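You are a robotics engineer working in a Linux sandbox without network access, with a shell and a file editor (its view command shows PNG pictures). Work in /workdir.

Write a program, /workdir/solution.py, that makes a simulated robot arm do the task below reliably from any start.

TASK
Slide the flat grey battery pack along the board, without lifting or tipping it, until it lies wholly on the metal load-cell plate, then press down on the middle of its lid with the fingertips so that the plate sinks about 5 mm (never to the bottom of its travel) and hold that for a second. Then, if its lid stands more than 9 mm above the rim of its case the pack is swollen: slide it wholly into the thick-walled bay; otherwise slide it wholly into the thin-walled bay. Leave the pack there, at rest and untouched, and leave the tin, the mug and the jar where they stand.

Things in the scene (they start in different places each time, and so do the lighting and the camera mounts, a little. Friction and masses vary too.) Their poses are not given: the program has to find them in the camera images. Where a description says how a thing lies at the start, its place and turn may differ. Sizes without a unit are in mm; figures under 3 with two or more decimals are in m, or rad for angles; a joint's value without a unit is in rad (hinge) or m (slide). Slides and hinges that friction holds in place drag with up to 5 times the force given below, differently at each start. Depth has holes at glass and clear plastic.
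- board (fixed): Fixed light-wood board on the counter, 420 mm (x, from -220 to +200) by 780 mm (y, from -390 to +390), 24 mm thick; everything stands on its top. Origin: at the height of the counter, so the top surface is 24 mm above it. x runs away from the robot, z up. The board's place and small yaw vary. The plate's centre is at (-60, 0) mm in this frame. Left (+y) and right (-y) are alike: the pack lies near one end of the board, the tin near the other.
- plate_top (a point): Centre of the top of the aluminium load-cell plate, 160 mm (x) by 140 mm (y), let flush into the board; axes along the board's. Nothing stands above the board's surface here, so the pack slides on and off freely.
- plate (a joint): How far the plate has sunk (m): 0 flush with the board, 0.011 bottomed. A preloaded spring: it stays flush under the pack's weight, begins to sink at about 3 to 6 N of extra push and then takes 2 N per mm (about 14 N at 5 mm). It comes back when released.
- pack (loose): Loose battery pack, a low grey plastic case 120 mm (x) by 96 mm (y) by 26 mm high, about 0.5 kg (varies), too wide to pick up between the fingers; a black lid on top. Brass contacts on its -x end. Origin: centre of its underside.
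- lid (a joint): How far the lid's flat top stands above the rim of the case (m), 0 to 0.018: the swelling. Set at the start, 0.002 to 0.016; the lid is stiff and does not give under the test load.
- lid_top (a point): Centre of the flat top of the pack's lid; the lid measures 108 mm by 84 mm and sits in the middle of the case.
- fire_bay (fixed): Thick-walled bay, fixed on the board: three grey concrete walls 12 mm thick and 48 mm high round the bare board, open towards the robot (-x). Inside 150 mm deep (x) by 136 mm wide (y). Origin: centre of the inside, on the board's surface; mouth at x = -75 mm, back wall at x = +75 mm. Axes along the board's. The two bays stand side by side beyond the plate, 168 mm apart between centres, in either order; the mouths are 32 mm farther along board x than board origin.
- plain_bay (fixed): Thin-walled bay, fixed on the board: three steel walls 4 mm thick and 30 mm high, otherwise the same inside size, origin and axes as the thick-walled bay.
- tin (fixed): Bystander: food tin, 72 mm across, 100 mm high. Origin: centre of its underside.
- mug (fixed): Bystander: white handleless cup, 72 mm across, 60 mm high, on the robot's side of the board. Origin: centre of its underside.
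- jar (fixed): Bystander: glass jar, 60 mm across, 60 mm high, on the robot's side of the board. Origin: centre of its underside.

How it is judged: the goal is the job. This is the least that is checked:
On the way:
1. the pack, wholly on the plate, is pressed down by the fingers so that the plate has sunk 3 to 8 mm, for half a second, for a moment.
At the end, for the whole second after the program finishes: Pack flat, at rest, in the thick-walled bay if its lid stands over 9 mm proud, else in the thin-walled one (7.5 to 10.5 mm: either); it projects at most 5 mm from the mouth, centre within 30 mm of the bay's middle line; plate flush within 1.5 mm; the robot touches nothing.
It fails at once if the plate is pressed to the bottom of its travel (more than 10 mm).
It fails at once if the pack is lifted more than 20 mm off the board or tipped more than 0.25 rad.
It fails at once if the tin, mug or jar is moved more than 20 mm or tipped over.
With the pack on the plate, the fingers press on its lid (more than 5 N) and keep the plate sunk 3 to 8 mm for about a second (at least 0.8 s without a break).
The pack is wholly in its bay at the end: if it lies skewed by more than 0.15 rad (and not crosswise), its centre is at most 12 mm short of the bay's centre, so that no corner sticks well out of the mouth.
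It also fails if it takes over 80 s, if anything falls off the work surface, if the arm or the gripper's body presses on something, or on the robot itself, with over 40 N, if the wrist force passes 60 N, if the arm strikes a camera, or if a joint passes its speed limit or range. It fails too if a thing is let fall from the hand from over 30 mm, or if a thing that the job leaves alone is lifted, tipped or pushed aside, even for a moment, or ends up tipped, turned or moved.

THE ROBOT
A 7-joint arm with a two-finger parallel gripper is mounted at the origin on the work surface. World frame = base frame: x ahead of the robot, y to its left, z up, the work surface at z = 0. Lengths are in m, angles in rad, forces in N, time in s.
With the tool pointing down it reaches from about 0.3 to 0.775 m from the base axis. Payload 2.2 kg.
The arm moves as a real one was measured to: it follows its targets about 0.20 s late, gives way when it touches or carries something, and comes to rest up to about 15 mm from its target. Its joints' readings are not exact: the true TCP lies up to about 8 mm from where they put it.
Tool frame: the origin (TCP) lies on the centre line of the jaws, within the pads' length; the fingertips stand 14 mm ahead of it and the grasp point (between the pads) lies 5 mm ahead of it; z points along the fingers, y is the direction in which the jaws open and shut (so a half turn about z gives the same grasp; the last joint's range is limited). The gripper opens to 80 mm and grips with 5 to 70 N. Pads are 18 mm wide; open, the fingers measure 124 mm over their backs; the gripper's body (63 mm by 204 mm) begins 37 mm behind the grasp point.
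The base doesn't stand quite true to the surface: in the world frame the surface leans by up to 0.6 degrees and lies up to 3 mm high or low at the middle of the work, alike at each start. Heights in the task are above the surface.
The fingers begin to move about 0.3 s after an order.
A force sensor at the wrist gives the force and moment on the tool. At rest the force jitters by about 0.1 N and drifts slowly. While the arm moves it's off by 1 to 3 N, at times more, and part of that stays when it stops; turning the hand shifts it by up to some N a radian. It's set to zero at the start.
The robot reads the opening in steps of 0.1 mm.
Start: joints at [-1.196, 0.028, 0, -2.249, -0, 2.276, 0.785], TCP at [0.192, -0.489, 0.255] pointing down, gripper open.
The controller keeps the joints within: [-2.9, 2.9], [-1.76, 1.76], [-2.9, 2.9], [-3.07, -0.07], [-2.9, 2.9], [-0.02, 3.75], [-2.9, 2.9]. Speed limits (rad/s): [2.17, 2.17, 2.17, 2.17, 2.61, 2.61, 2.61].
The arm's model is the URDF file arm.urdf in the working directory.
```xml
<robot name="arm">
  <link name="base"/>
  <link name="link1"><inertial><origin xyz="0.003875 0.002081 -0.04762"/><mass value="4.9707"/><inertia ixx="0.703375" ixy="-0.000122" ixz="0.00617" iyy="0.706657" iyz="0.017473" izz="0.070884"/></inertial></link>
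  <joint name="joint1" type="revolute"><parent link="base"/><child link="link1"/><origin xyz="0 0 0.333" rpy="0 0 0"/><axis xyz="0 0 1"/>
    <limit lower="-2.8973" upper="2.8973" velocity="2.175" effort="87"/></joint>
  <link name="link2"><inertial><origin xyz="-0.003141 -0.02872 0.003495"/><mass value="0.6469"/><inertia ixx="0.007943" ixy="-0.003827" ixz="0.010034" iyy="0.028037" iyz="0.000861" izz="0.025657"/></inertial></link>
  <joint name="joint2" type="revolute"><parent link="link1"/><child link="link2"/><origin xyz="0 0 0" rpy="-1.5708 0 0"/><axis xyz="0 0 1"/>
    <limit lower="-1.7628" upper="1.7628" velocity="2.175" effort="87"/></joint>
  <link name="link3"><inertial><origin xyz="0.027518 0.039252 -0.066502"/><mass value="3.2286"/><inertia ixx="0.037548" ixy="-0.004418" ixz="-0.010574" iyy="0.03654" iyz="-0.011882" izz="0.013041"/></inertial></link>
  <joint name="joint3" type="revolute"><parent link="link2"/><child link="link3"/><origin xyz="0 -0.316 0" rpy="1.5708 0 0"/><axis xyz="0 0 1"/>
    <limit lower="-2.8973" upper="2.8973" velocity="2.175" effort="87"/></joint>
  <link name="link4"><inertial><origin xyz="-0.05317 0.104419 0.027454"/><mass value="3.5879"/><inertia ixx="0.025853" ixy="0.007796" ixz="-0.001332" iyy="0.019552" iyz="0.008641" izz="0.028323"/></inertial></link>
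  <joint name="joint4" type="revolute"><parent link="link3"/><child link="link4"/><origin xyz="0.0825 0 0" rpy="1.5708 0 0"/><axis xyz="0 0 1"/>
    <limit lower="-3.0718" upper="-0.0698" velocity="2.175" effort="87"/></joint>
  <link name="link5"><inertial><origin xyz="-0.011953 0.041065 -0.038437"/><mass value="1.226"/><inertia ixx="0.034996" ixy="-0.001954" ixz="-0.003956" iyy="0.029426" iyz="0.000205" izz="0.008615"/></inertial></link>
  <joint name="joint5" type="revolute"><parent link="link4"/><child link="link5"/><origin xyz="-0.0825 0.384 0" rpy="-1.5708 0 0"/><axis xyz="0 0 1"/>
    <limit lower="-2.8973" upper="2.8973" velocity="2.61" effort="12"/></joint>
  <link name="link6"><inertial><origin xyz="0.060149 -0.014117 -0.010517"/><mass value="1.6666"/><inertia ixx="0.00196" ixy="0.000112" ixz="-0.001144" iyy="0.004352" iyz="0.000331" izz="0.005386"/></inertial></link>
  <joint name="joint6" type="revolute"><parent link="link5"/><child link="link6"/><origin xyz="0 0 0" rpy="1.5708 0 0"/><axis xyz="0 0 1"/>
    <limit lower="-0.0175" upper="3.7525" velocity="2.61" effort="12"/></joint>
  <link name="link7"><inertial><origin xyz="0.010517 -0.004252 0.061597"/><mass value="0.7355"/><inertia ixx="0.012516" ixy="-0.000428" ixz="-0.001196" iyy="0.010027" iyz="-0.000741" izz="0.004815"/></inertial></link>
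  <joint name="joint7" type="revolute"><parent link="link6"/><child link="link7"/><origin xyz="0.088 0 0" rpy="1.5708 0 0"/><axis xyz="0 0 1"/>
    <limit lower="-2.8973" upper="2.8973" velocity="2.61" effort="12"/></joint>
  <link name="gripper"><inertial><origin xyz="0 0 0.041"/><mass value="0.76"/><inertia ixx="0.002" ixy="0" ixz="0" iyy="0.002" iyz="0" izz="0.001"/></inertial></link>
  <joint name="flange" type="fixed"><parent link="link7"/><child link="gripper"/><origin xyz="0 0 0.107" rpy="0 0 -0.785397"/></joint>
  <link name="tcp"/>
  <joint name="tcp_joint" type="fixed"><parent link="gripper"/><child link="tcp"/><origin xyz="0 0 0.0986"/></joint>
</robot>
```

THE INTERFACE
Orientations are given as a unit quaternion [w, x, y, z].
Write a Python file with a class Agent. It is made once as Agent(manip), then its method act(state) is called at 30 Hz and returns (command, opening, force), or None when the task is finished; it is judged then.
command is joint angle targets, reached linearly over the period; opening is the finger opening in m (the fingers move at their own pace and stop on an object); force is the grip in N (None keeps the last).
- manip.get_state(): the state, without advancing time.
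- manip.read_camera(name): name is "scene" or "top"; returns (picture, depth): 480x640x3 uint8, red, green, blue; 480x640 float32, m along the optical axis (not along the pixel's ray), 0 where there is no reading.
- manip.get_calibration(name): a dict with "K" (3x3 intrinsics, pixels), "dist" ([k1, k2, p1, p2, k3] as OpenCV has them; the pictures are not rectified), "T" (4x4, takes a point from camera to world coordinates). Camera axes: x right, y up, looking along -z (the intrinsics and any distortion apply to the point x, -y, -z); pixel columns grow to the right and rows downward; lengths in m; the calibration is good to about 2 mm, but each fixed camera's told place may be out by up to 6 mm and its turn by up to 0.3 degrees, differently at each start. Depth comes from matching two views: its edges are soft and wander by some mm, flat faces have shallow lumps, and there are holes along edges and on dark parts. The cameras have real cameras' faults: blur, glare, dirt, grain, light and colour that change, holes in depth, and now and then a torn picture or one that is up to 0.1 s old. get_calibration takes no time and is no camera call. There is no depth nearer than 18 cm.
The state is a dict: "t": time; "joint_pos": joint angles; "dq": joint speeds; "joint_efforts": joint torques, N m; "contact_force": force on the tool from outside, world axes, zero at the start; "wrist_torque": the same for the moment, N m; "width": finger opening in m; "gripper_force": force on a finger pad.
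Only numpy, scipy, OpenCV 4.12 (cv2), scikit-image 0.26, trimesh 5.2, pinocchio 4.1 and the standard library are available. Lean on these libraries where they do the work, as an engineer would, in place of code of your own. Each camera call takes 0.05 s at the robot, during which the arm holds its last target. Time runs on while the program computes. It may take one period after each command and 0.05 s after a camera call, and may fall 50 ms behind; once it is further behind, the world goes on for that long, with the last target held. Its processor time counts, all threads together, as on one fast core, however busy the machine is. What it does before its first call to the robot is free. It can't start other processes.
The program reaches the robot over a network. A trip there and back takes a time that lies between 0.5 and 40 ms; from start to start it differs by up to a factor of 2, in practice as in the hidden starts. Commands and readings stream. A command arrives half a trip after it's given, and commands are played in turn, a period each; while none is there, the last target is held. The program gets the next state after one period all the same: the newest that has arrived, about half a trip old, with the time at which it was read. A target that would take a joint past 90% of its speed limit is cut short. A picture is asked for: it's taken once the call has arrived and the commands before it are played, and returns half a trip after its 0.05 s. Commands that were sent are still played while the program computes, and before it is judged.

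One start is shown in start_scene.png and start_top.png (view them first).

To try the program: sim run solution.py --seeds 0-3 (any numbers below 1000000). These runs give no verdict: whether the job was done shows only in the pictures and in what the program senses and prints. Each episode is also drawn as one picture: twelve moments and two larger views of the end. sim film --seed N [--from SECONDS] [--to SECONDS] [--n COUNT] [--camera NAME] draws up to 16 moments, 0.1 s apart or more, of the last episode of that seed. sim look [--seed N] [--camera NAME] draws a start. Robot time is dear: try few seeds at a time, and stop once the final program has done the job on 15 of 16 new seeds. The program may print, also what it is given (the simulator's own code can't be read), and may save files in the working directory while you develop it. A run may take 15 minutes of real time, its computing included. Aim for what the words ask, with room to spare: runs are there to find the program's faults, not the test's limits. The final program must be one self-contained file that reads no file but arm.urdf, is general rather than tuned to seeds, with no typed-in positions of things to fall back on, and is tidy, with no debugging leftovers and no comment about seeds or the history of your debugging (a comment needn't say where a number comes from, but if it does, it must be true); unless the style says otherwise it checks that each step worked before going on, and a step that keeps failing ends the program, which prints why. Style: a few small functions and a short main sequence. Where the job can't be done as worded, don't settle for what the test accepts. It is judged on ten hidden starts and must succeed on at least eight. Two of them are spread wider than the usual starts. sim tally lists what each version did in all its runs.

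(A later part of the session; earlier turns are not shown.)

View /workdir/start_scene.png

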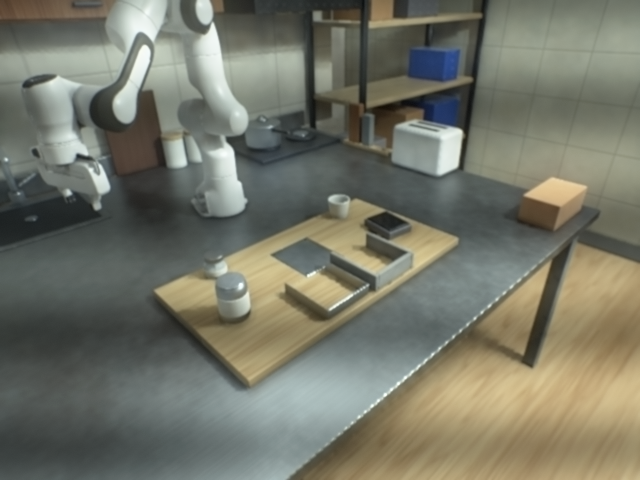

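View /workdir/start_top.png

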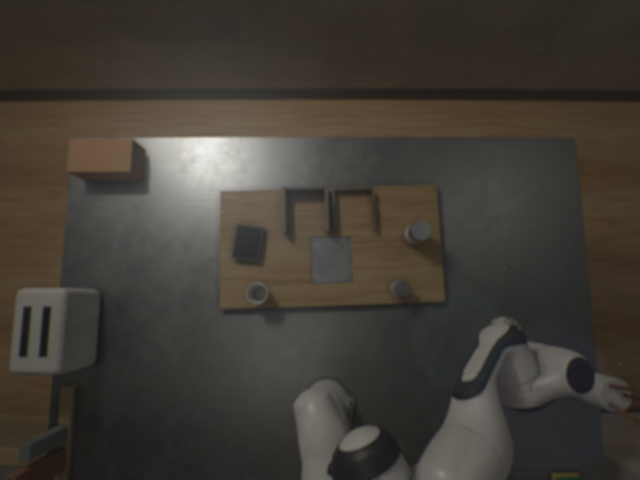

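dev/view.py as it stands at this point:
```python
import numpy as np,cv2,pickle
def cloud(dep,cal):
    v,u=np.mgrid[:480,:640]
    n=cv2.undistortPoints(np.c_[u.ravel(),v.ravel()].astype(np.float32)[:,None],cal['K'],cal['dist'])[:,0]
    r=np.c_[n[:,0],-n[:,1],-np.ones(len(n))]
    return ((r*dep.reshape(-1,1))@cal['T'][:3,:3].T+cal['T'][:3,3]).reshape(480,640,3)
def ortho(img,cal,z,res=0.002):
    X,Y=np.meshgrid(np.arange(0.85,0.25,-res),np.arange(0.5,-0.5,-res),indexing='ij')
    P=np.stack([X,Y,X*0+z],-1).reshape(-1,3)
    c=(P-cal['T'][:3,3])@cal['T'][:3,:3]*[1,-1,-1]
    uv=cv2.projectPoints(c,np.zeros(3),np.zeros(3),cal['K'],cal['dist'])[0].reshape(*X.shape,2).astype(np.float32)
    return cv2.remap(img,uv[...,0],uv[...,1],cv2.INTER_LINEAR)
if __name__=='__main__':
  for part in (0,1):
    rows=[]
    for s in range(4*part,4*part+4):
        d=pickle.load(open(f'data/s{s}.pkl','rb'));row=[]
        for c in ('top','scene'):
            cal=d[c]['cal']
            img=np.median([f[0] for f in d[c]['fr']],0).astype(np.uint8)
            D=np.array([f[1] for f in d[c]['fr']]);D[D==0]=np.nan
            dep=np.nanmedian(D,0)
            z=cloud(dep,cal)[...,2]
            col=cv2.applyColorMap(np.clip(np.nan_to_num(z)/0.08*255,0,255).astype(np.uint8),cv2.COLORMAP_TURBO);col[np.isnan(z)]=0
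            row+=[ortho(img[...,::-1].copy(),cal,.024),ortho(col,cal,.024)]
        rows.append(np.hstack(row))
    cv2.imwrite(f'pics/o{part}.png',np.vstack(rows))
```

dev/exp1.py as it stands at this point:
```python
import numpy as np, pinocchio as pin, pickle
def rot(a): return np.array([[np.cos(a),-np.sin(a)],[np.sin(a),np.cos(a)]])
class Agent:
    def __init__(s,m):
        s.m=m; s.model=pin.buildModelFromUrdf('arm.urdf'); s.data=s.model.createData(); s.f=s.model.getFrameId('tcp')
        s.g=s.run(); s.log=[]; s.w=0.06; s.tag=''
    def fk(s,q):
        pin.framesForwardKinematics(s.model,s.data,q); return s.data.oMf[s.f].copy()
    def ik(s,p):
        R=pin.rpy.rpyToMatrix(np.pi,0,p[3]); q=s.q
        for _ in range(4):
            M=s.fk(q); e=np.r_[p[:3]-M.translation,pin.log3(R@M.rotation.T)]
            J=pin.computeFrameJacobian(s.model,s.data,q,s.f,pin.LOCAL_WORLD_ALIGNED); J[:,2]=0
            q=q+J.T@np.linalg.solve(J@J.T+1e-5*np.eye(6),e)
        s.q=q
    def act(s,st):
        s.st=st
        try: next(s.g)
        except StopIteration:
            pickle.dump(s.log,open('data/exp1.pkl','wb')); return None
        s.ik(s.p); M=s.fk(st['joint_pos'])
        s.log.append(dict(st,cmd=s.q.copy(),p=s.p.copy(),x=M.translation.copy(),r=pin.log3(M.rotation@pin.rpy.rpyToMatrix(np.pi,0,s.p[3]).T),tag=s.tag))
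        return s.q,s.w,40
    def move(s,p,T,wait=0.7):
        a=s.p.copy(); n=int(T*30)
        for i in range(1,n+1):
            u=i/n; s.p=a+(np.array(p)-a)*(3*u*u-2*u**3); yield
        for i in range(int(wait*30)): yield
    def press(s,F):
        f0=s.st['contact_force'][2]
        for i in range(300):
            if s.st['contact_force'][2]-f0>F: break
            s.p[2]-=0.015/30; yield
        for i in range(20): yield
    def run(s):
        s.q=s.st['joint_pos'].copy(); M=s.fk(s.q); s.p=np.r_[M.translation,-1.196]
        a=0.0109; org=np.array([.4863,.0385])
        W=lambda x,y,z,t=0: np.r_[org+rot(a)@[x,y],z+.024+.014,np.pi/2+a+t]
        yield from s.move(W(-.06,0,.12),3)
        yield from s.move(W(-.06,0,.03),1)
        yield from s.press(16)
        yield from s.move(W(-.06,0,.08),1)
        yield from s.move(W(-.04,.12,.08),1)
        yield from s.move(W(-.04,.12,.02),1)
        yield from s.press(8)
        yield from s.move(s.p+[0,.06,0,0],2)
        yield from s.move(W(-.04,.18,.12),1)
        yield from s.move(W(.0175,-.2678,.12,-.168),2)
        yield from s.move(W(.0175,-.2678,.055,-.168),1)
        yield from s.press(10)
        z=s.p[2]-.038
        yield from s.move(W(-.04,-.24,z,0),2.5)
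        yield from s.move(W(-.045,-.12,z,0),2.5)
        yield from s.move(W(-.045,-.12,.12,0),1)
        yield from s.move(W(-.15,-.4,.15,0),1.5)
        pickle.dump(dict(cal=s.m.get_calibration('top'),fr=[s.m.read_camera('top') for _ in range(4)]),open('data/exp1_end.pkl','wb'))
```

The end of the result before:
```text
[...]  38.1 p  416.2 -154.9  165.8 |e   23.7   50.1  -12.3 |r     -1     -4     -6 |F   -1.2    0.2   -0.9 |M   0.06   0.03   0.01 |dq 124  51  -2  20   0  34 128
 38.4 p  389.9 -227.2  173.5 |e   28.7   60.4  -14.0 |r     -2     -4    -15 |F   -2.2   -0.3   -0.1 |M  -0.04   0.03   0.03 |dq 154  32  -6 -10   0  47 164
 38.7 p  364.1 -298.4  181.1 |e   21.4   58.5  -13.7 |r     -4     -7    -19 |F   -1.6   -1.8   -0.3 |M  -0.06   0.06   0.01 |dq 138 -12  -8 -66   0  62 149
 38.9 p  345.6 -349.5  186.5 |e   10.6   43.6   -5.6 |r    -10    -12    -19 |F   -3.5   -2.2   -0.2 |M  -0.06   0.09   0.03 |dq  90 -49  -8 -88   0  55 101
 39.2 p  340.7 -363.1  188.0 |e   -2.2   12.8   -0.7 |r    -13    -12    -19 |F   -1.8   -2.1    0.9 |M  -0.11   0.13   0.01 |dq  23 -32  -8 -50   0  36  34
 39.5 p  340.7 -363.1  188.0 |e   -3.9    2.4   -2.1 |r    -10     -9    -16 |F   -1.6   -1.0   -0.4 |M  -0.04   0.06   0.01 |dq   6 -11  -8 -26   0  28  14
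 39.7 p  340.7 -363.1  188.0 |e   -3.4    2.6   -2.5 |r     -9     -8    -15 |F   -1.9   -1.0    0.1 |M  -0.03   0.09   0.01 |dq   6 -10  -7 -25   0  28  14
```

```bash
cd /workdir; cat > dev/ident.py <<'E'
import pickle,numpy as np,pinocchio as pin
from scipy.optimize import least_squares
np.set_printoptions(precision=3,suppress=True,linewidth=200)
L=pickle.load(open('data/exp1.pkl','rb'))
m=pin.buildModelFromUrdf('arm.urdf');d=m.createData();f=m.getFrameId('tcp')
A=lambda k:np.array([l[k] for l in L])
t,q,v,c,tau,F,M=map(A,['t','joint_pos','dq','cmd','joint_efforts','contact_force','wrist_torque'])
print('dt',np.unique(np.diff(t).round(3)))
J=np.array([pin.computeFrameJacobian(m,d,x,f,pin.LOCAL_WORLD_ALIGNED).copy() for x in q])
a=np.gradient(v,axis=0)*30
rn=np.array([pin.rnea(m,d,x,y,z).copy() for x,y,z in zip(q,v,a)])
g=np.array([pin.computeGeneralizedGravity(m,d,x).copy() for x in q])
F0=F-[-1.7,-1.25,-.2];M0=M-[-.035,.05,.015]
con=F0[:,2]>3
k=con&(t<27)
for nm,k,sg in (('board',con&(t>16)&(t<21),1),('plate',con&(t<8.3),1),('lid',con&(t>31)&(t<36),-1)):
    print(nm,[ (Lv,np.round(np.mean((-M0[k,1]-Lv*F0[k,0])/F0[k,2]),4),np.round(np.std((-M0[k,1]-Lv*F0[k,0])/F0[k,2]),4)) for Lv in (.18,.19,.2,.21,.22)])
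W=np.c_[F0,M0+np.cross([0,0,.195],F0)]*con[:,None]
ext=np.einsum('nij,ni->nj',J,W)
print((tau-g)[::60]); 
for lag in (1,2,3):
    e=np.roll(c,lag,0)-q
    def res(p):
        K=np.einsum('nij,i,nik->njk',J,np.repeat(p[7:9],3),J)+np.diag(p[:7])
        D=np.einsum('nij,i,nik->njk',J,np.repeat(p[16:18],3),J)+np.diag(p[9:16])
        r=np.einsum('njk,nk->nj',K,e)-np.einsum('njk,nk->nj',D,v)+ext-(rn-g)-p[18:25]*np.tanh(v/.005)-p[25:32]
        return (r*(abs(v)>.01))[5:].ravel()
    r=least_squares(res,np.r_[[30]*7,400,10,[5]*7,30,2,[.4]*7,[0]*7],loss='soft_l1',f_scale=.2)
    print(lag,r.cost,'\nKq',r.x[:7],r.x[7:9],'\nD',r.x[9:16],r.x[16:18],'\nfr',r.x[18:25],r.x[25:])
E
python dev/ident.py
```

```text
dt [0.033]
board [(0.18, np.float64(0.024), np.float64(0.0095)), (0.19, np.float64(0.0277), np.float64(0.0077)), (0.2, np.float64(0.0313), np.float64(0.0062)), (0.21, np.float64(0.035), np.float64(0.0051)), (0.22, np.float64(0.0387), np.float64(0.0049))]
plate [(0.18, np.float64(0.0123), np.float64(0.0025)), (0.19, np.float64(0.0189), np.float64(0.0023)), (0.2, np.float64(0.0255), np.float64(0.0022)), (0.21, np.float64(0.032), np.float64(0.0021)), (0.22, np.float64(0.0386), np.float64(0.002))]
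lid [(0.18, np.float64(-0.0324), np.float64(0.0053)), (0.19, np.float64(-0.0344), np.float64(0.0044)), (0.2, np.float64(-0.0365), np.float64(0.0036)), (0.21, np.float64(-0.0385), np.float64(0.0032)), (0.22, np.float64(-0.0406), np.float64(0.0034))]
[[-0.205 -0.103 -0.199  0.151  0.004  0.013  0.017]
 [ 0.762  0.079  0.437 -0.026 -0.184  0.542 -0.417]
 [ 0.614  1.293 -0.317  0.066 -0.23   0.567 -0.397]
 [ 0.569  0.19  -0.389  1.109 -0.243  0.591 -0.372]
 [ 0.493  2.001 -0.413  0.659 -0.289  0.676 -0.375]
 [ 0.489 -0.48  -0.355  1.803 -0.218 -0.228 -0.381]
 [ 0.96   0.488  0.299  1.356  0.115 -0.642  0.408]
 [ 0.484 -0.655 -0.333  1.44   0.1    0.583  0.363]
 [ 0.415  0.226 -0.338  1.101  0.106  0.588  0.367]
 [ 2.932  2.821  1.725  1.265 -0.26   0.656  0.22 ]
 [ 4.641  3.047  3.812  1.022 -0.518 -0.572  0.088]
 [-0.702 -1.458 -0.495 -0.376  0.141 -0.505  0.349]
 [ 0.402 -0.501  1.159  1.25  -0.17  -0.597 -0.38 ]
 [-0.133 -0.189  0.66   1.344 -0.208  0.534 -0.359]
 [-0.186  1.089  0.63   0.974 -0.188  0.634 -0.394]
 [-0.044  5.372  0.708 -1.851 -0.246  0.185 -0.45 ]
 [-0.002  5.944  0.425 -6.523 -0.243 -1.218 -0.413]
 [ 3.135  5.795  2.836 -5.857 -0.101 -0.858  0.579]
 [ 3.013  5.473  2.465 -5.468 -0.142 -0.8    0.579]
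 [-2.61  -2.155 -1.825 -0.246 -0.086 -0.553 -0.464]]
1 87.63506374041901 
Kq [-13.451  26.541  54.008  11.349  30.003  29.266   4.304] [356.286   3.336] 
D [-1.63   5.389  7.09   3.679  4.997  5.884  0.694] [61.648  0.844] 
fr [-0.245  1.027  0.341  0.605  0.196  0.588  0.153] [ 0.014 -0.958  0.094  0.696 -0.211  0.08   0.032]
2 52.349506687065066 
Kq [ 14.827  31.26   40.133  17.049 -78.703  34.894   6.503] [350.619   6.469] 
D [ 3.19   6.628 14.132  4.738 53.357  5.725  0.989] [47.899  1.223] 
fr [ 0.173  0.97   0.279  0.728 39.841  0.732  0.232] [  0.085  -0.908   0.097   0.666 -39.36    0.035   0.035]
3 26.057070869730143 
Kq [43.24  35.63  32.234 21.395 46.594 41.507  7.754] [342.921  10.376] 
D [ 6.237  7.513 25.809  5.104 -5.127  5.358  1.047] [34.033  1.46 ] 
fr [  0.602   0.916   0.185   0.805 -11.224   0.899   0.297] [ 0.172 -0.869  0.147  0.652 11.112 -0.019  0.025]
```

```bash
cd /workdir; cat > solution.py <<'E'
"""Slide the battery pack onto the load cell, press it, and slide it into the bay its swelling calls for.

The top camera's depth gives the board and the pack. The pack is drawn along by two spread fingertips
resting on its lid; only off the plate is it pushed from the side, so that the plate stays flush.
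The lid's height is measured by touch. Poses are in the board's frame: (x, y, yaw) for the pack and
(x, y, fingertip height, yaw) for the hand, whose jaws open along the board's x at zero yaw.
"""
from collections import deque

import cv2
import numpy as np
import pinocchio as pin
from scipy import ndimage, optimize, special

DT = 1 / 30
TRIES = 3

# The scene (m).
BOARD_SIZE, BOARD_THICKNESS, BOARD_MIDDLE_X = np.array([0.420, 0.780]), 0.024, -0.010
PLATE_CENTRE, PLATE_SIZE, PLATE_RATE = np.array([-0.060, 0.0]), np.array([0.160, 0.140]), 2000.0
PACK_SIZE, CASE_HEIGHT, SWOLLEN_LID = np.array([0.120, 0.096]), 0.026, 0.009
MOUTH_X, BAY_X, BAY_Y, BAY_SIZE, THICK_WALL = 0.032, 0.107, 0.084, np.array([0.150, 0.136]), 0.012

# The arm. Stiffness, lag and the sensor's place are rounded estimates from a recorded run.
TIP_AHEAD, PAD_WIDTH, SENSOR_TO_TIP = 0.014, 0.018, 0.2196
JOINT_STIFFNESS = np.diag([40.0, 32.0, 40.0, 23.0, 35.0, 30.0, 9.0])
TOOL_STIFFNESS = np.diag([360.0] * 3 + [12.0] * 3)
LAG_STEPS = 6

# The motions (m, m/s, N).
TRAVEL_HEIGHT, PUSH_HEIGHT, SPREAD = 0.11, 0.015, 0.060
TRAVEL_SPEED, SLIDE_SPEED, TOUCH_SPEED = 0.30, 0.06, 0.012
TOUCH_FORCE, DRAG_FORCE, PRESS_FORCE_MAX, BLOCKED_FORCE = 1.5, 13.0, 20.0, 20.0
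PRESS_DEPTH, PRESS_TIME = 0.005, 1.2


class Failure(Exception):
    """A step that cannot be made to work."""


def rotation(angle):
    return np.array([[np.cos(angle), -np.sin(angle)], [np.sin(angle), np.cos(angle)]])


def outside(xy, pose, size):
    """How far points lie outside a rectangle at pose (x, y, yaw); negative inside."""
    return np.max(np.abs((xy - pose[:2]) @ rotation(pose[2])) - np.asarray(size) / 2, axis=-1)


def margin(pack, centre, size):
    """Least distance of the pack's corners from the edge of an area; negative if one sticks out."""
    corners = np.array([[1, 1], [1, -1], [-1, 1], [-1, -1]]) * PACK_SIZE / 2
    return -outside(corners @ rotation(pack[2]).T + pack[:2], np.r_[centre, 0], size).max()


# ---------------------------------------------------------------- seeing

def read_cloud(manip, frames=5):
    """World points, one per pixel, from the median of some top depth images; NaN in holes."""
    calibration = manip.get_calibration("top")
    stack = np.sort([manip.read_camera("top")[1] for _ in range(frames)], axis=0)
    valid = (stack > 0).sum(axis=0)
    depth = np.take_along_axis(stack, (frames - 1 - valid // 2)[None], axis=0)[0]
    depth[valid < 2] = np.nan
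    pixels = np.indices(depth.shape, dtype=np.float32)[::-1].reshape(2, -1).T
    rays = cv2.undistortPoints(pixels[:, None].copy(), calibration["K"], calibration["dist"])[:, 0]
    points = np.c_[rays * [1, -1], -np.ones(len(rays))] * depth.reshape(-1, 1)
    return (points @ calibration["T"][:3, :3].T + calibration["T"][:3, 3]).reshape(*depth.shape, 3)


def fit_plane(points):
    """(a, b, c) of z = a x + b y + c for the nearly level plane that holds most of the points."""
    basis = np.c_[points[:, :2], np.ones(len(points))]
    plane = np.array([0, 0, np.median(points[:, 2])])
    for tolerance in (0.012, 0.006, 0.004):
        near = np.abs(basis @ plane - points[:, 2]) < tolerance
        plane = np.linalg.lstsq(basis[near], points[near, 2], rcond=None)[0]
    return plane


def find_block(xy, height, mask, usable, size):
    """Pose and height of the blob in mask that is a block of the given size, or None."""
    labels, count = ndimage.label(mask)
    for label in range(1, count + 1):
        blob = labels == label
        centre, sides, angle = cv2.minAreaRect(xy[blob].astype(np.float32))
        if np.abs(np.sort(sides) / np.sort(size) - 1).max() > 0.2:
            continue
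        angle += 90 * ((sides[0] > sides[1]) != (size[0] > size[1]))
        guess = np.r_[centre, np.radians((angle + 90) % 180 - 90), np.median(height[blob]), size]
        edge = usable & (np.abs(outside(xy, guess, size)) < 0.02)
        points, heights = xy[edge], height[edge]
        fit = optimize.least_squares(
            lambda p: p[3] * special.expit(-outside(points, p, p[4:]) / 0.002) - heights,
            guess, loss="soft_l1", f_scale=0.003).x
        if np.abs(fit[4:] - size).max() < 0.008 + 0.02 * size.max():
            return fit[:3], guess[3]
    return None


class Board:
    """The board's frame, and what is seen on it."""

    def __init__(self, cloud):
        xy, z = cloud[..., :2], cloud[..., 2]
        counter = fit_plane(cloud[(np.abs(z) < 0.05) & (np.linalg.norm(xy, axis=-1) < 1.0)][::5])
        height = z - xy @ counter[:2] - counter[2]
        low = height < 1.5 * BOARD_THICKNESS
        found = find_block(xy, height, ndimage.binary_opening(low & (height > BOARD_THICKNESS / 2)), low, BOARD_SIZE)
        if found is None:
            raise Failure("the board is not to be seen")
        self.outline, self.yaw = found[0], found[0][2]
        self.origin = self.outline[:2] - rotation(self.yaw) @ [BOARD_MIDDLE_X, 0]
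        self.plane = fit_plane(cloud[outside(xy, self.outline, BOARD_SIZE) < -0.01])

    def to_world(self, xy, height):
        xy = self.origin + rotation(self.yaw) @ xy
        return np.r_[xy, self.plane @ np.r_[xy, 1] + height]

    def from_world(self, points):
        xy = points[..., :2]
        return (xy - self.origin) @ rotation(self.yaw), points[..., 2] - xy @ self.plane[:2] - self.plane[2]

    def find_pack(self, cloud):
        """The pack's pose and the height of its top, or None."""
        xy, height = self.from_world(cloud)
        from_bay = outside(np.abs(xy - [BAY_X, 0]), np.array([0, BAY_Y, 0]), BAY_SIZE)
        wall = (from_bay > -0.004) & (from_bay < THICK_WALL + 0.006) & (outside(xy, np.array([MOUTH_X - 0.5, 0, 0]), (0.99, 2)) > 0)
        usable = (outside(cloud[..., :2], self.outline, BOARD_SIZE) < 0.02) & ~wall & (height < 0.055)
        mask = ndimage.binary_opening(ndimage.binary_fill_holes(usable & (height > 0.016)), iterations=2)
        return find_block(xy, height, mask & usable, usable, PACK_SIZE)

    def thick_side(self, cloud):
        """+1 if the thick-walled bay, the taller one, is on the left, else -1."""
        xy, height = self.from_world(cloud)
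        wall_y = BAY_Y + BAY_SIZE[1] / 2 + THICK_WALL / 2
        left, right = (np.nanpercentile(height[outside(xy, np.array([BAY_X, y, 0]), (0.12, 0.024)) < 0], 85)
                       for y in (wall_y, -wall_y))
        if not abs(left - right) > 0.008:
            raise Failure("the two bays cannot be told apart")
        return np.sign(left - right)

    def lane_x(self, cloud, pack):
        """x of the middle of the gap between the bays' mouths and the bystander on the pack's side."""
        xy, height = self.from_world(cloud)
        standing = ((outside(cloud[..., :2], self.outline, BOARD_SIZE) < 0) & (height > 0.02) & (height < 0.08)
                    & (xy[..., 1] * pack[1] > 0) & (xy[..., 0] < PLATE_CENTRE[0])
                    & (outside(xy, pack, PACK_SIZE) > 0.012))
        edge = xy[ndimage.binary_opening(standing, np.ones((2, 2))), 0].max(initial=-np.inf)
        return max((edge + MOUTH_X) / 2, PLATE_CENTRE[0])


# ---------------------------------------------------------------- moving

class Arm:
    """Servo for the downward-pointing hand. Its motions are generators that yield once per period."""

    def __init__(self, state, board):
        self.model = pin.buildModelFromUrdf("arm.urdf")
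        self.data, self.tcp = self.model.createData(), self.model.getFrameId("tcp")
        self.board, self.opening = board, SPREAD
        self.joints = np.array(state["joint_pos"])
        self.zero = np.zeros(6)
        self.sense(state)
        self.relax()

    def kinematics(self, joints):
        """The fingertips' placement and Jacobian in the world."""
        jacobian = pin.computeFrameJacobian(self.model, self.data, joints, self.tcp, pin.LOCAL_WORLD_ALIGNED)
        tcp = pin.updateFramePlacement(self.model, self.data, self.tcp)
        ahead = TIP_AHEAD * tcp.rotation[:, 2]
        jacobian[:3] -= pin.skew(ahead) @ jacobian[3:]
        return pin.SE3(tcp.rotation, tcp.translation + ahead), jacobian

    def error(self, pose, tip):
        """The twist, in world axes, that takes a fingertip placement to a hand pose."""
        turn = pin.rpy.rpyToMatrix(np.pi, 0, self.board.yaw + np.pi / 2 + pose[3])
        return np.r_[self.board.to_world(pose[:2], pose[2]) - tip.translation, pin.log3(turn @ tip.rotation.T)]

    def sense(self, state):
        self.tip, self.jacobian = self.kinematics(np.array(state["joint_pos"]))
        xy, height = self.board.from_world(self.tip.translation)
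        self.pose = np.r_[xy, height, np.arctan2(*self.tip.rotation[1::-1, 0]) - self.board.yaw - np.pi / 2]
        self.reading = np.r_[state["contact_force"], state["wrist_torque"]]
        self.force, moment = np.split(self.reading - self.zero, 2)
        self.tip_moment = moment - np.cross(SENSOR_TO_TIP * self.tip.rotation[:, 2], self.force)

    def relax(self):
        """Aim at where the hand is, which takes all load off it at once."""
        self.target, self.load, self.offset = self.pose.copy(), None, np.zeros(6)
        self.trail = deque([self.target], maxlen=LAG_STEPS)

    def command(self):
        """Joint targets. Feedback makes up for the arm's give and friction; while a load is set, it
        holds that downward force instead of the height, and shares it between the two fingertips."""
        error = np.clip(self.error(self.trail[0], self.tip), *np.outer([-1, 1], [0.01] * 3 + [0.03] * 3))
        self.trail.append(self.target)
        if self.load is not None:
            rock = self.tip.rotation[:, 0] * (self.opening > 0)
            error[2] = 0
            error[3:] -= rock * (rock @ error[3:])
            stiffness = JOINT_STIFFNESS + self.jacobian.T @ TOOL_STIFFNESS @ self.jacobian
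            excess = np.r_[0, 0, self.force[2] - self.load, rock * (rock @ self.tip_moment)]
            self.offset += 2.5 * DT * self.jacobian @ np.linalg.solve(stiffness, self.jacobian.T @ excess)
        self.offset += 3.5 * DT * error
        free = [0, 1, 3, 4, 5, 6]  # the third joint stays put, which keeps the elbow up
        for _ in range(3):
            tip, jacobian = self.kinematics(self.joints)
            twist, jacobian = self.error(self.target, tip) + self.offset + 0.6 * error, jacobian[:, free]
            self.joints[free] += jacobian.T @ np.linalg.solve(jacobian @ jacobian.T + 1e-4 * np.eye(6), twist)
        return self.joints.copy()

    def wait(self, seconds):
        for _ in range(round(seconds / DT)):
            yield

    def tare(self):
        readings = []
        for _ in self.wait(0.2):
            yield
            readings.append(self.reading)
        self.zero = np.mean(readings, axis=0)

    def follow(self, poses, speed, blocked=lambda: False):
        """Pass through poses with rounded corners. Returns False if it stopped because blocked()."""
        poses = np.array([self.target, *poses])
        times = np.r_[0, np.cumsum(np.linalg.norm(np.diff(poses, axis=0) * [1, 1, 1, 0.2], axis=1))] / speed
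        clock = np.arange(-0.25, times[-1] + 0.25 + LAG_STEPS * DT, DT)
        path = np.array([np.interp(clock, times, column) for column in poses.T]).T
        for self.target in ndimage.gaussian_filter1d(path, 0.11 / DT, axis=0, mode="nearest"):
            yield
            if blocked():
                self.relax()
                return False
        return True

    def travel(self, pose, opening):
        """Rise clear of everything, cross over and come down to pose."""
        self.relax()
        over = np.r_[pose[:2], TRAVEL_HEIGHT, pose[3]]
        if self.pose[2] < TRAVEL_HEIGHT - 0.01:
            yield from self.follow([np.r_[self.pose[:2], TRAVEL_HEIGHT, self.pose[3]]], TRAVEL_SPEED)
        self.opening = opening
        yield from self.follow([over, pose], TRAVEL_SPEED)

    def touch(self, pose, opening, doubt=0.010):
        """Feel for a surface expected within doubt of pose. Returns the height it is met at."""
        yield from self.travel(pose + [0, 0, doubt, 0], opening)
        yield from self.wait(0.3)
        yield from self.tare()
        heights = []
        while len(heights) < 3:
            if self.pose[2] < pose[2] - doubt:
                raise Failure("the fingertips met nothing where a surface was seen")
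            self.target = self.target - [0, 0, TOUCH_SPEED * DT, 0]
            yield
            heights = heights + [self.pose[2]] if self.force[2] > TOUCH_FORCE else []
        return heights[0]


# ---------------------------------------------------------------- the job

class Agent:
    def __init__(self, manip):
        self.manip, self.arm = manip, None
        self.steps = self.job()

    def act(self, state):
        self.state = state
        if self.arm:
            self.arm.sense(state)
        try:
            next(self.steps)
        except StopIteration:
            return None
        return self.arm.command(), self.arm.opening, 40.0

    def report(self, text):
        print(f"{self.state['t']:5.1f} s: {text}")

    def job(self):
        try:
            self.survey()
            yield from self.feel_plate()
            yield from self.repeat("sliding the pack onto the plate", self.slide_to_plate)
            yield from self.repeat("pressing the pack", self.press)
            swollen = self.lid > SWOLLEN_LID
            self.report(f"lid {self.lid * 1e3:.1f} mm proud: {'thick' if swollen else 'thin'}-walled bay")
            bay = np.array([BAY_X, BAY_Y * self.thick_side * (1 if swollen else -1)])
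            yield from self.repeat("pushing the pack off the plate", self.push_off_plate, bay)
            yield from self.repeat("sliding the pack into its bay", self.slide_to_bay, bay)
            self.report("done")
        except Failure as failure:
            self.report(f"giving up: {failure}")
            if self.arm:
                yield from self.arm.travel(np.r_[self.arm.pose[:2], TRAVEL_HEIGHT, self.arm.pose[3]], SPREAD)

    def repeat(self, name, step, *arguments):
        for _ in range(TRIES):
            if (yield from step(*arguments)):
                return
            self.report(f"{name} fell short")
        raise Failure(f"{name} failed {TRIES} times")

    def survey(self):
        """Find everything while the arm is still out of the picture."""
        cloud = read_cloud(self.manip, frames=7)
        self.board = Board(cloud)
        found = self.board.find_pack(cloud)
        if found is None:
            raise Failure("the pack is not to be seen")
        self.pack, self.pack_top = found
        self.thick_side = self.board.thick_side(cloud)
        self.lane_x = self.board.lane_x(cloud, self.pack)
        self.arm = Arm(self.state, self.board)
        self.report(f"pack seen at {self.pack.round(3)}, its lid about {(self.pack_top - CASE_HEIGHT) * 1e3:.1f} mm proud")

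    def look(self, expected_y):
        """Take the hand out of the top camera's view of the pack, and find the pack again."""
        camera_y = self.board.from_world(self.manip.get_calibration("top")["T"][:3, 3])[0][1]
        outwards = np.copysign(0.2, expected_y - camera_y)
        for aside in (outwards, -outwards):
            yield from self.arm.travel(np.array([-0.14, expected_y + aside, TRAVEL_HEIGHT, 0]), SPREAD)
            found = self.board.find_pack(read_cloud(self.manip))
            if found:
                self.pack = found[0]
                self.report(f"pack seen at {self.pack.round(3)}")
                return
        raise Failure("the pack is lost from view")

    def feel_plate(self):
        """Touch the bare plate lightly: the datum for the lid and for all later heights."""
        self.floor = yield from self.arm.touch(np.r_[PLATE_CENTRE, 0, 0], 0.0, doubt=0.022)

    def touch_lid(self, opening):
        return self.arm.touch(np.r_[self.pack[:2], self.floor + self.pack_top, self.pack[2]], opening)

    def drag(self, places):
        """Bear on the lid, draw the pack squared up through places, and see where it ended."""
        arm = self.arm
        top = yield from self.touch_lid(SPREAD)
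        height, arm.load = arm.target[2], DRAG_FORCE
        yield from arm.wait(1.0)
        yield from arm.follow([np.r_[place, height, 0] for place in places], SLIDE_SPEED,
                              lambda: np.hypot(*arm.force[:2]) > BLOCKED_FORCE or arm.pose[2] < top - 0.009)
        yield from arm.wait(0.2)
        yield from self.look(arm.pose[1])

    def slide_to_plate(self):
        lane = [[self.lane_x, self.pack[1]], [self.lane_x, np.copysign(PLATE_SIZE[1], self.pack[1])]]
        yield from self.drag((lane if abs(self.pack[1]) > PLATE_SIZE[1] else []) + [PLATE_CENTRE])
        return margin(self.pack, PLATE_CENTRE, PLATE_SIZE) > 0.005

    def press(self):
        """Measure the lid by touch, then sink the plate and hold it there."""
        arm = self.arm
        top = yield from self.touch_lid(0.0)
        self.lid, held = top - self.floor - CASE_HEIGHT, []
        for _ in arm.wait(6.0):
            sunk = top - arm.pose[2]
            arm.load = np.clip(arm.force[2] + 0.7 * PLATE_RATE * (PRESS_DEPTH - sunk), 0, PRESS_FORCE_MAX)
            held = held + [(sunk * 1e3, arm.force[2])] if abs(sunk - PRESS_DEPTH) < 0.001 and arm.force[2] > 8 else []
            if len(held) * DT >= PRESS_TIME:
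                self.report("held the plate {:.1f} mm down with {:.1f} N".format(*np.mean(held, axis=0)))
                return True
            yield
        yield from self.look(self.pack[1])
        yield from self.slide_to_plate()
        return False

    def push_off_plate(self, bay):
        """Push on the pack's long side with both fingers until it lies in front of its bay."""
        arm, side = self.arm, np.sign(bay[1])
        behind = side * (PACK_SIZE[1] + PAD_WIDTH) / 2
        start = np.array([self.pack[0], self.pack[1] - behind - side * 0.022, self.floor + PUSH_HEIGHT, 0])
        end = np.r_[start[0], bay[1] - behind, start[2:]]
        yield from arm.travel(np.r_[start[:2], self.floor + self.pack_top + 0.012, 0], SPREAD)
        yield from arm.tare()
        yield from arm.follow([start, end, end - [0, side * 0.01, 0, 0]], SLIDE_SPEED,
                              lambda: np.linalg.norm(arm.force) > BLOCKED_FORCE / 2)
        yield from self.look(bay[1])
        return side * self.pack[1] > BAY_Y - 0.025

    def slide_to_bay(self, bay):
        yield from self.drag([[self.pack[0], bay[1]], bay + [0.002, 0]])
        return margin(self.pack, bay + [0.01, 0], BAY_SIZE + [0.02, 0.01]) > 0.003
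E
cat > dev/offline.py <<'E'
import sys,pickle,time,numpy as np,cv2,glob
sys.path.insert(0,'.');import solution as S
class M:
    def __init__(s,d): s.d=d;s.i=0
    def get_calibration(s,n): return s.d['cal']
    def read_camera(s,n): s.i+=1; return s.d['fr'][s.i%len(s.d['fr'])]
ims=[]
for fn in sorted(glob.glob('data/s*.pkl')):
    d=pickle.load(open(fn,'rb'))['top'];t=time.process_time();c=S.read_cloud(M(d));t1=time.process_time();b=S.Board(c);t2=time.process_time();p=b.find_pack(c);t3=time.process_time()
    print(fn,b.outline.round(4),p[0].round(4),round(p[1]-.026,4),b.thick_side(c),round(b.lane_x(c,p[0]),4),np.diff([t,t1,t2,t3]).round(2))
    cal=d['cal'];X,Y=np.meshgrid(np.arange(.22,-.24,-.001),np.arange(.2,-.2,-.001),indexing='ij')
    w=np.stack([X,Y],-1).reshape(-1,2)@S.rotation(b.yaw).T+b.origin;P=np.c_[w,w@b.plane[:2]+b.plane[2]]
    uv=cv2.projectPoints((P-cal['T'][:3,3])@cal['T'][:3,:3]*[1,-1,-1],np.zeros(3),np.zeros(3),cal['K'],cal['dist'])[0].reshape(*X.shape,2).astype(np.float32)
    im=cv2.remap(d['fr'][0][0][...,::-1].copy(),uv[...,0],uv[...,1],cv2.INTER_CUBIC)
    xy,h=b.from_world(c);k=(h>.015)&(abs(xy[...,1])<.199)&(abs(xy[...,0])<.219)
    for x,y in xy[k]: im[int(220-x*1e3),int(200-y*1e3)]=(0,255,0)
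    for cx,cy,sx,sy in((-60,0,80,70),(107,84,75,68),(107,-84,75,68)): cv2.rectangle(im,(200-cy-sy,220-cx-sx),(200-cy+sy,220-cx+sx),(0,0,255),1)
    ims.append(im)
cv2.imwrite('pics/chk.png',np.vstack([np.hstack(ims[:4]),np.hstack(ims[4:8])]))
E
OMP_NUM_THREADS=1 python dev/offline.py
```

View /workdir/pics/chk.png

```text
data/s0.pkl [ 0.6002 -0.0061 -0.0798] [-0.0206  0.2852  0.2982] 0.0108 -1.0 -0.0597 [0.37 0.21 0.2 ]
data/s1.pkl [ 0.5562 -0.0219  0.0705] [ 0.003  -0.2888 -0.304 ] 0.008 -1.0 -0.0526 [0.24 0.3  0.26]
data/s2.pkl [ 0.5398  0.0115 -0.0657] [0.019  0.2725 0.3879] 0.0036 -1.0 -0.0517 [0.12 0.24 0.19]
data/s3.pkl [0.4763 0.0383 0.0114] [ 0.0174 -0.2676 -0.1696] 0.0059 -1.0 -0.0598 [0.08 0.2  0.16]
data/s4.pkl [ 0.5661 -0.0558 -0.072 ] [0.0258 0.2959 0.3678] 0.0085 -1.0 -0.0522 [0.09 0.18 0.18]
data/s5.pkl [ 0.5305 -0.0533 -0.0387] [ 0.0072 -0.2686 -0.078 ] 0.0102 1.0 -0.0511 [0.12 0.35 0.23]
data/s6.pkl [ 0.5031 -0.0563 -0.015 ] [ 0.038   0.2882 -0.3655] 0.009 1.0 -0.0568 [0.07 0.24 0.27]
data/s7.pkl [ 0.4656  0.0698 -0.0408] [0.005  0.2762 0.3964] 0.0078 -1.0 -0.06 [0.09 0.18 0.18]
```

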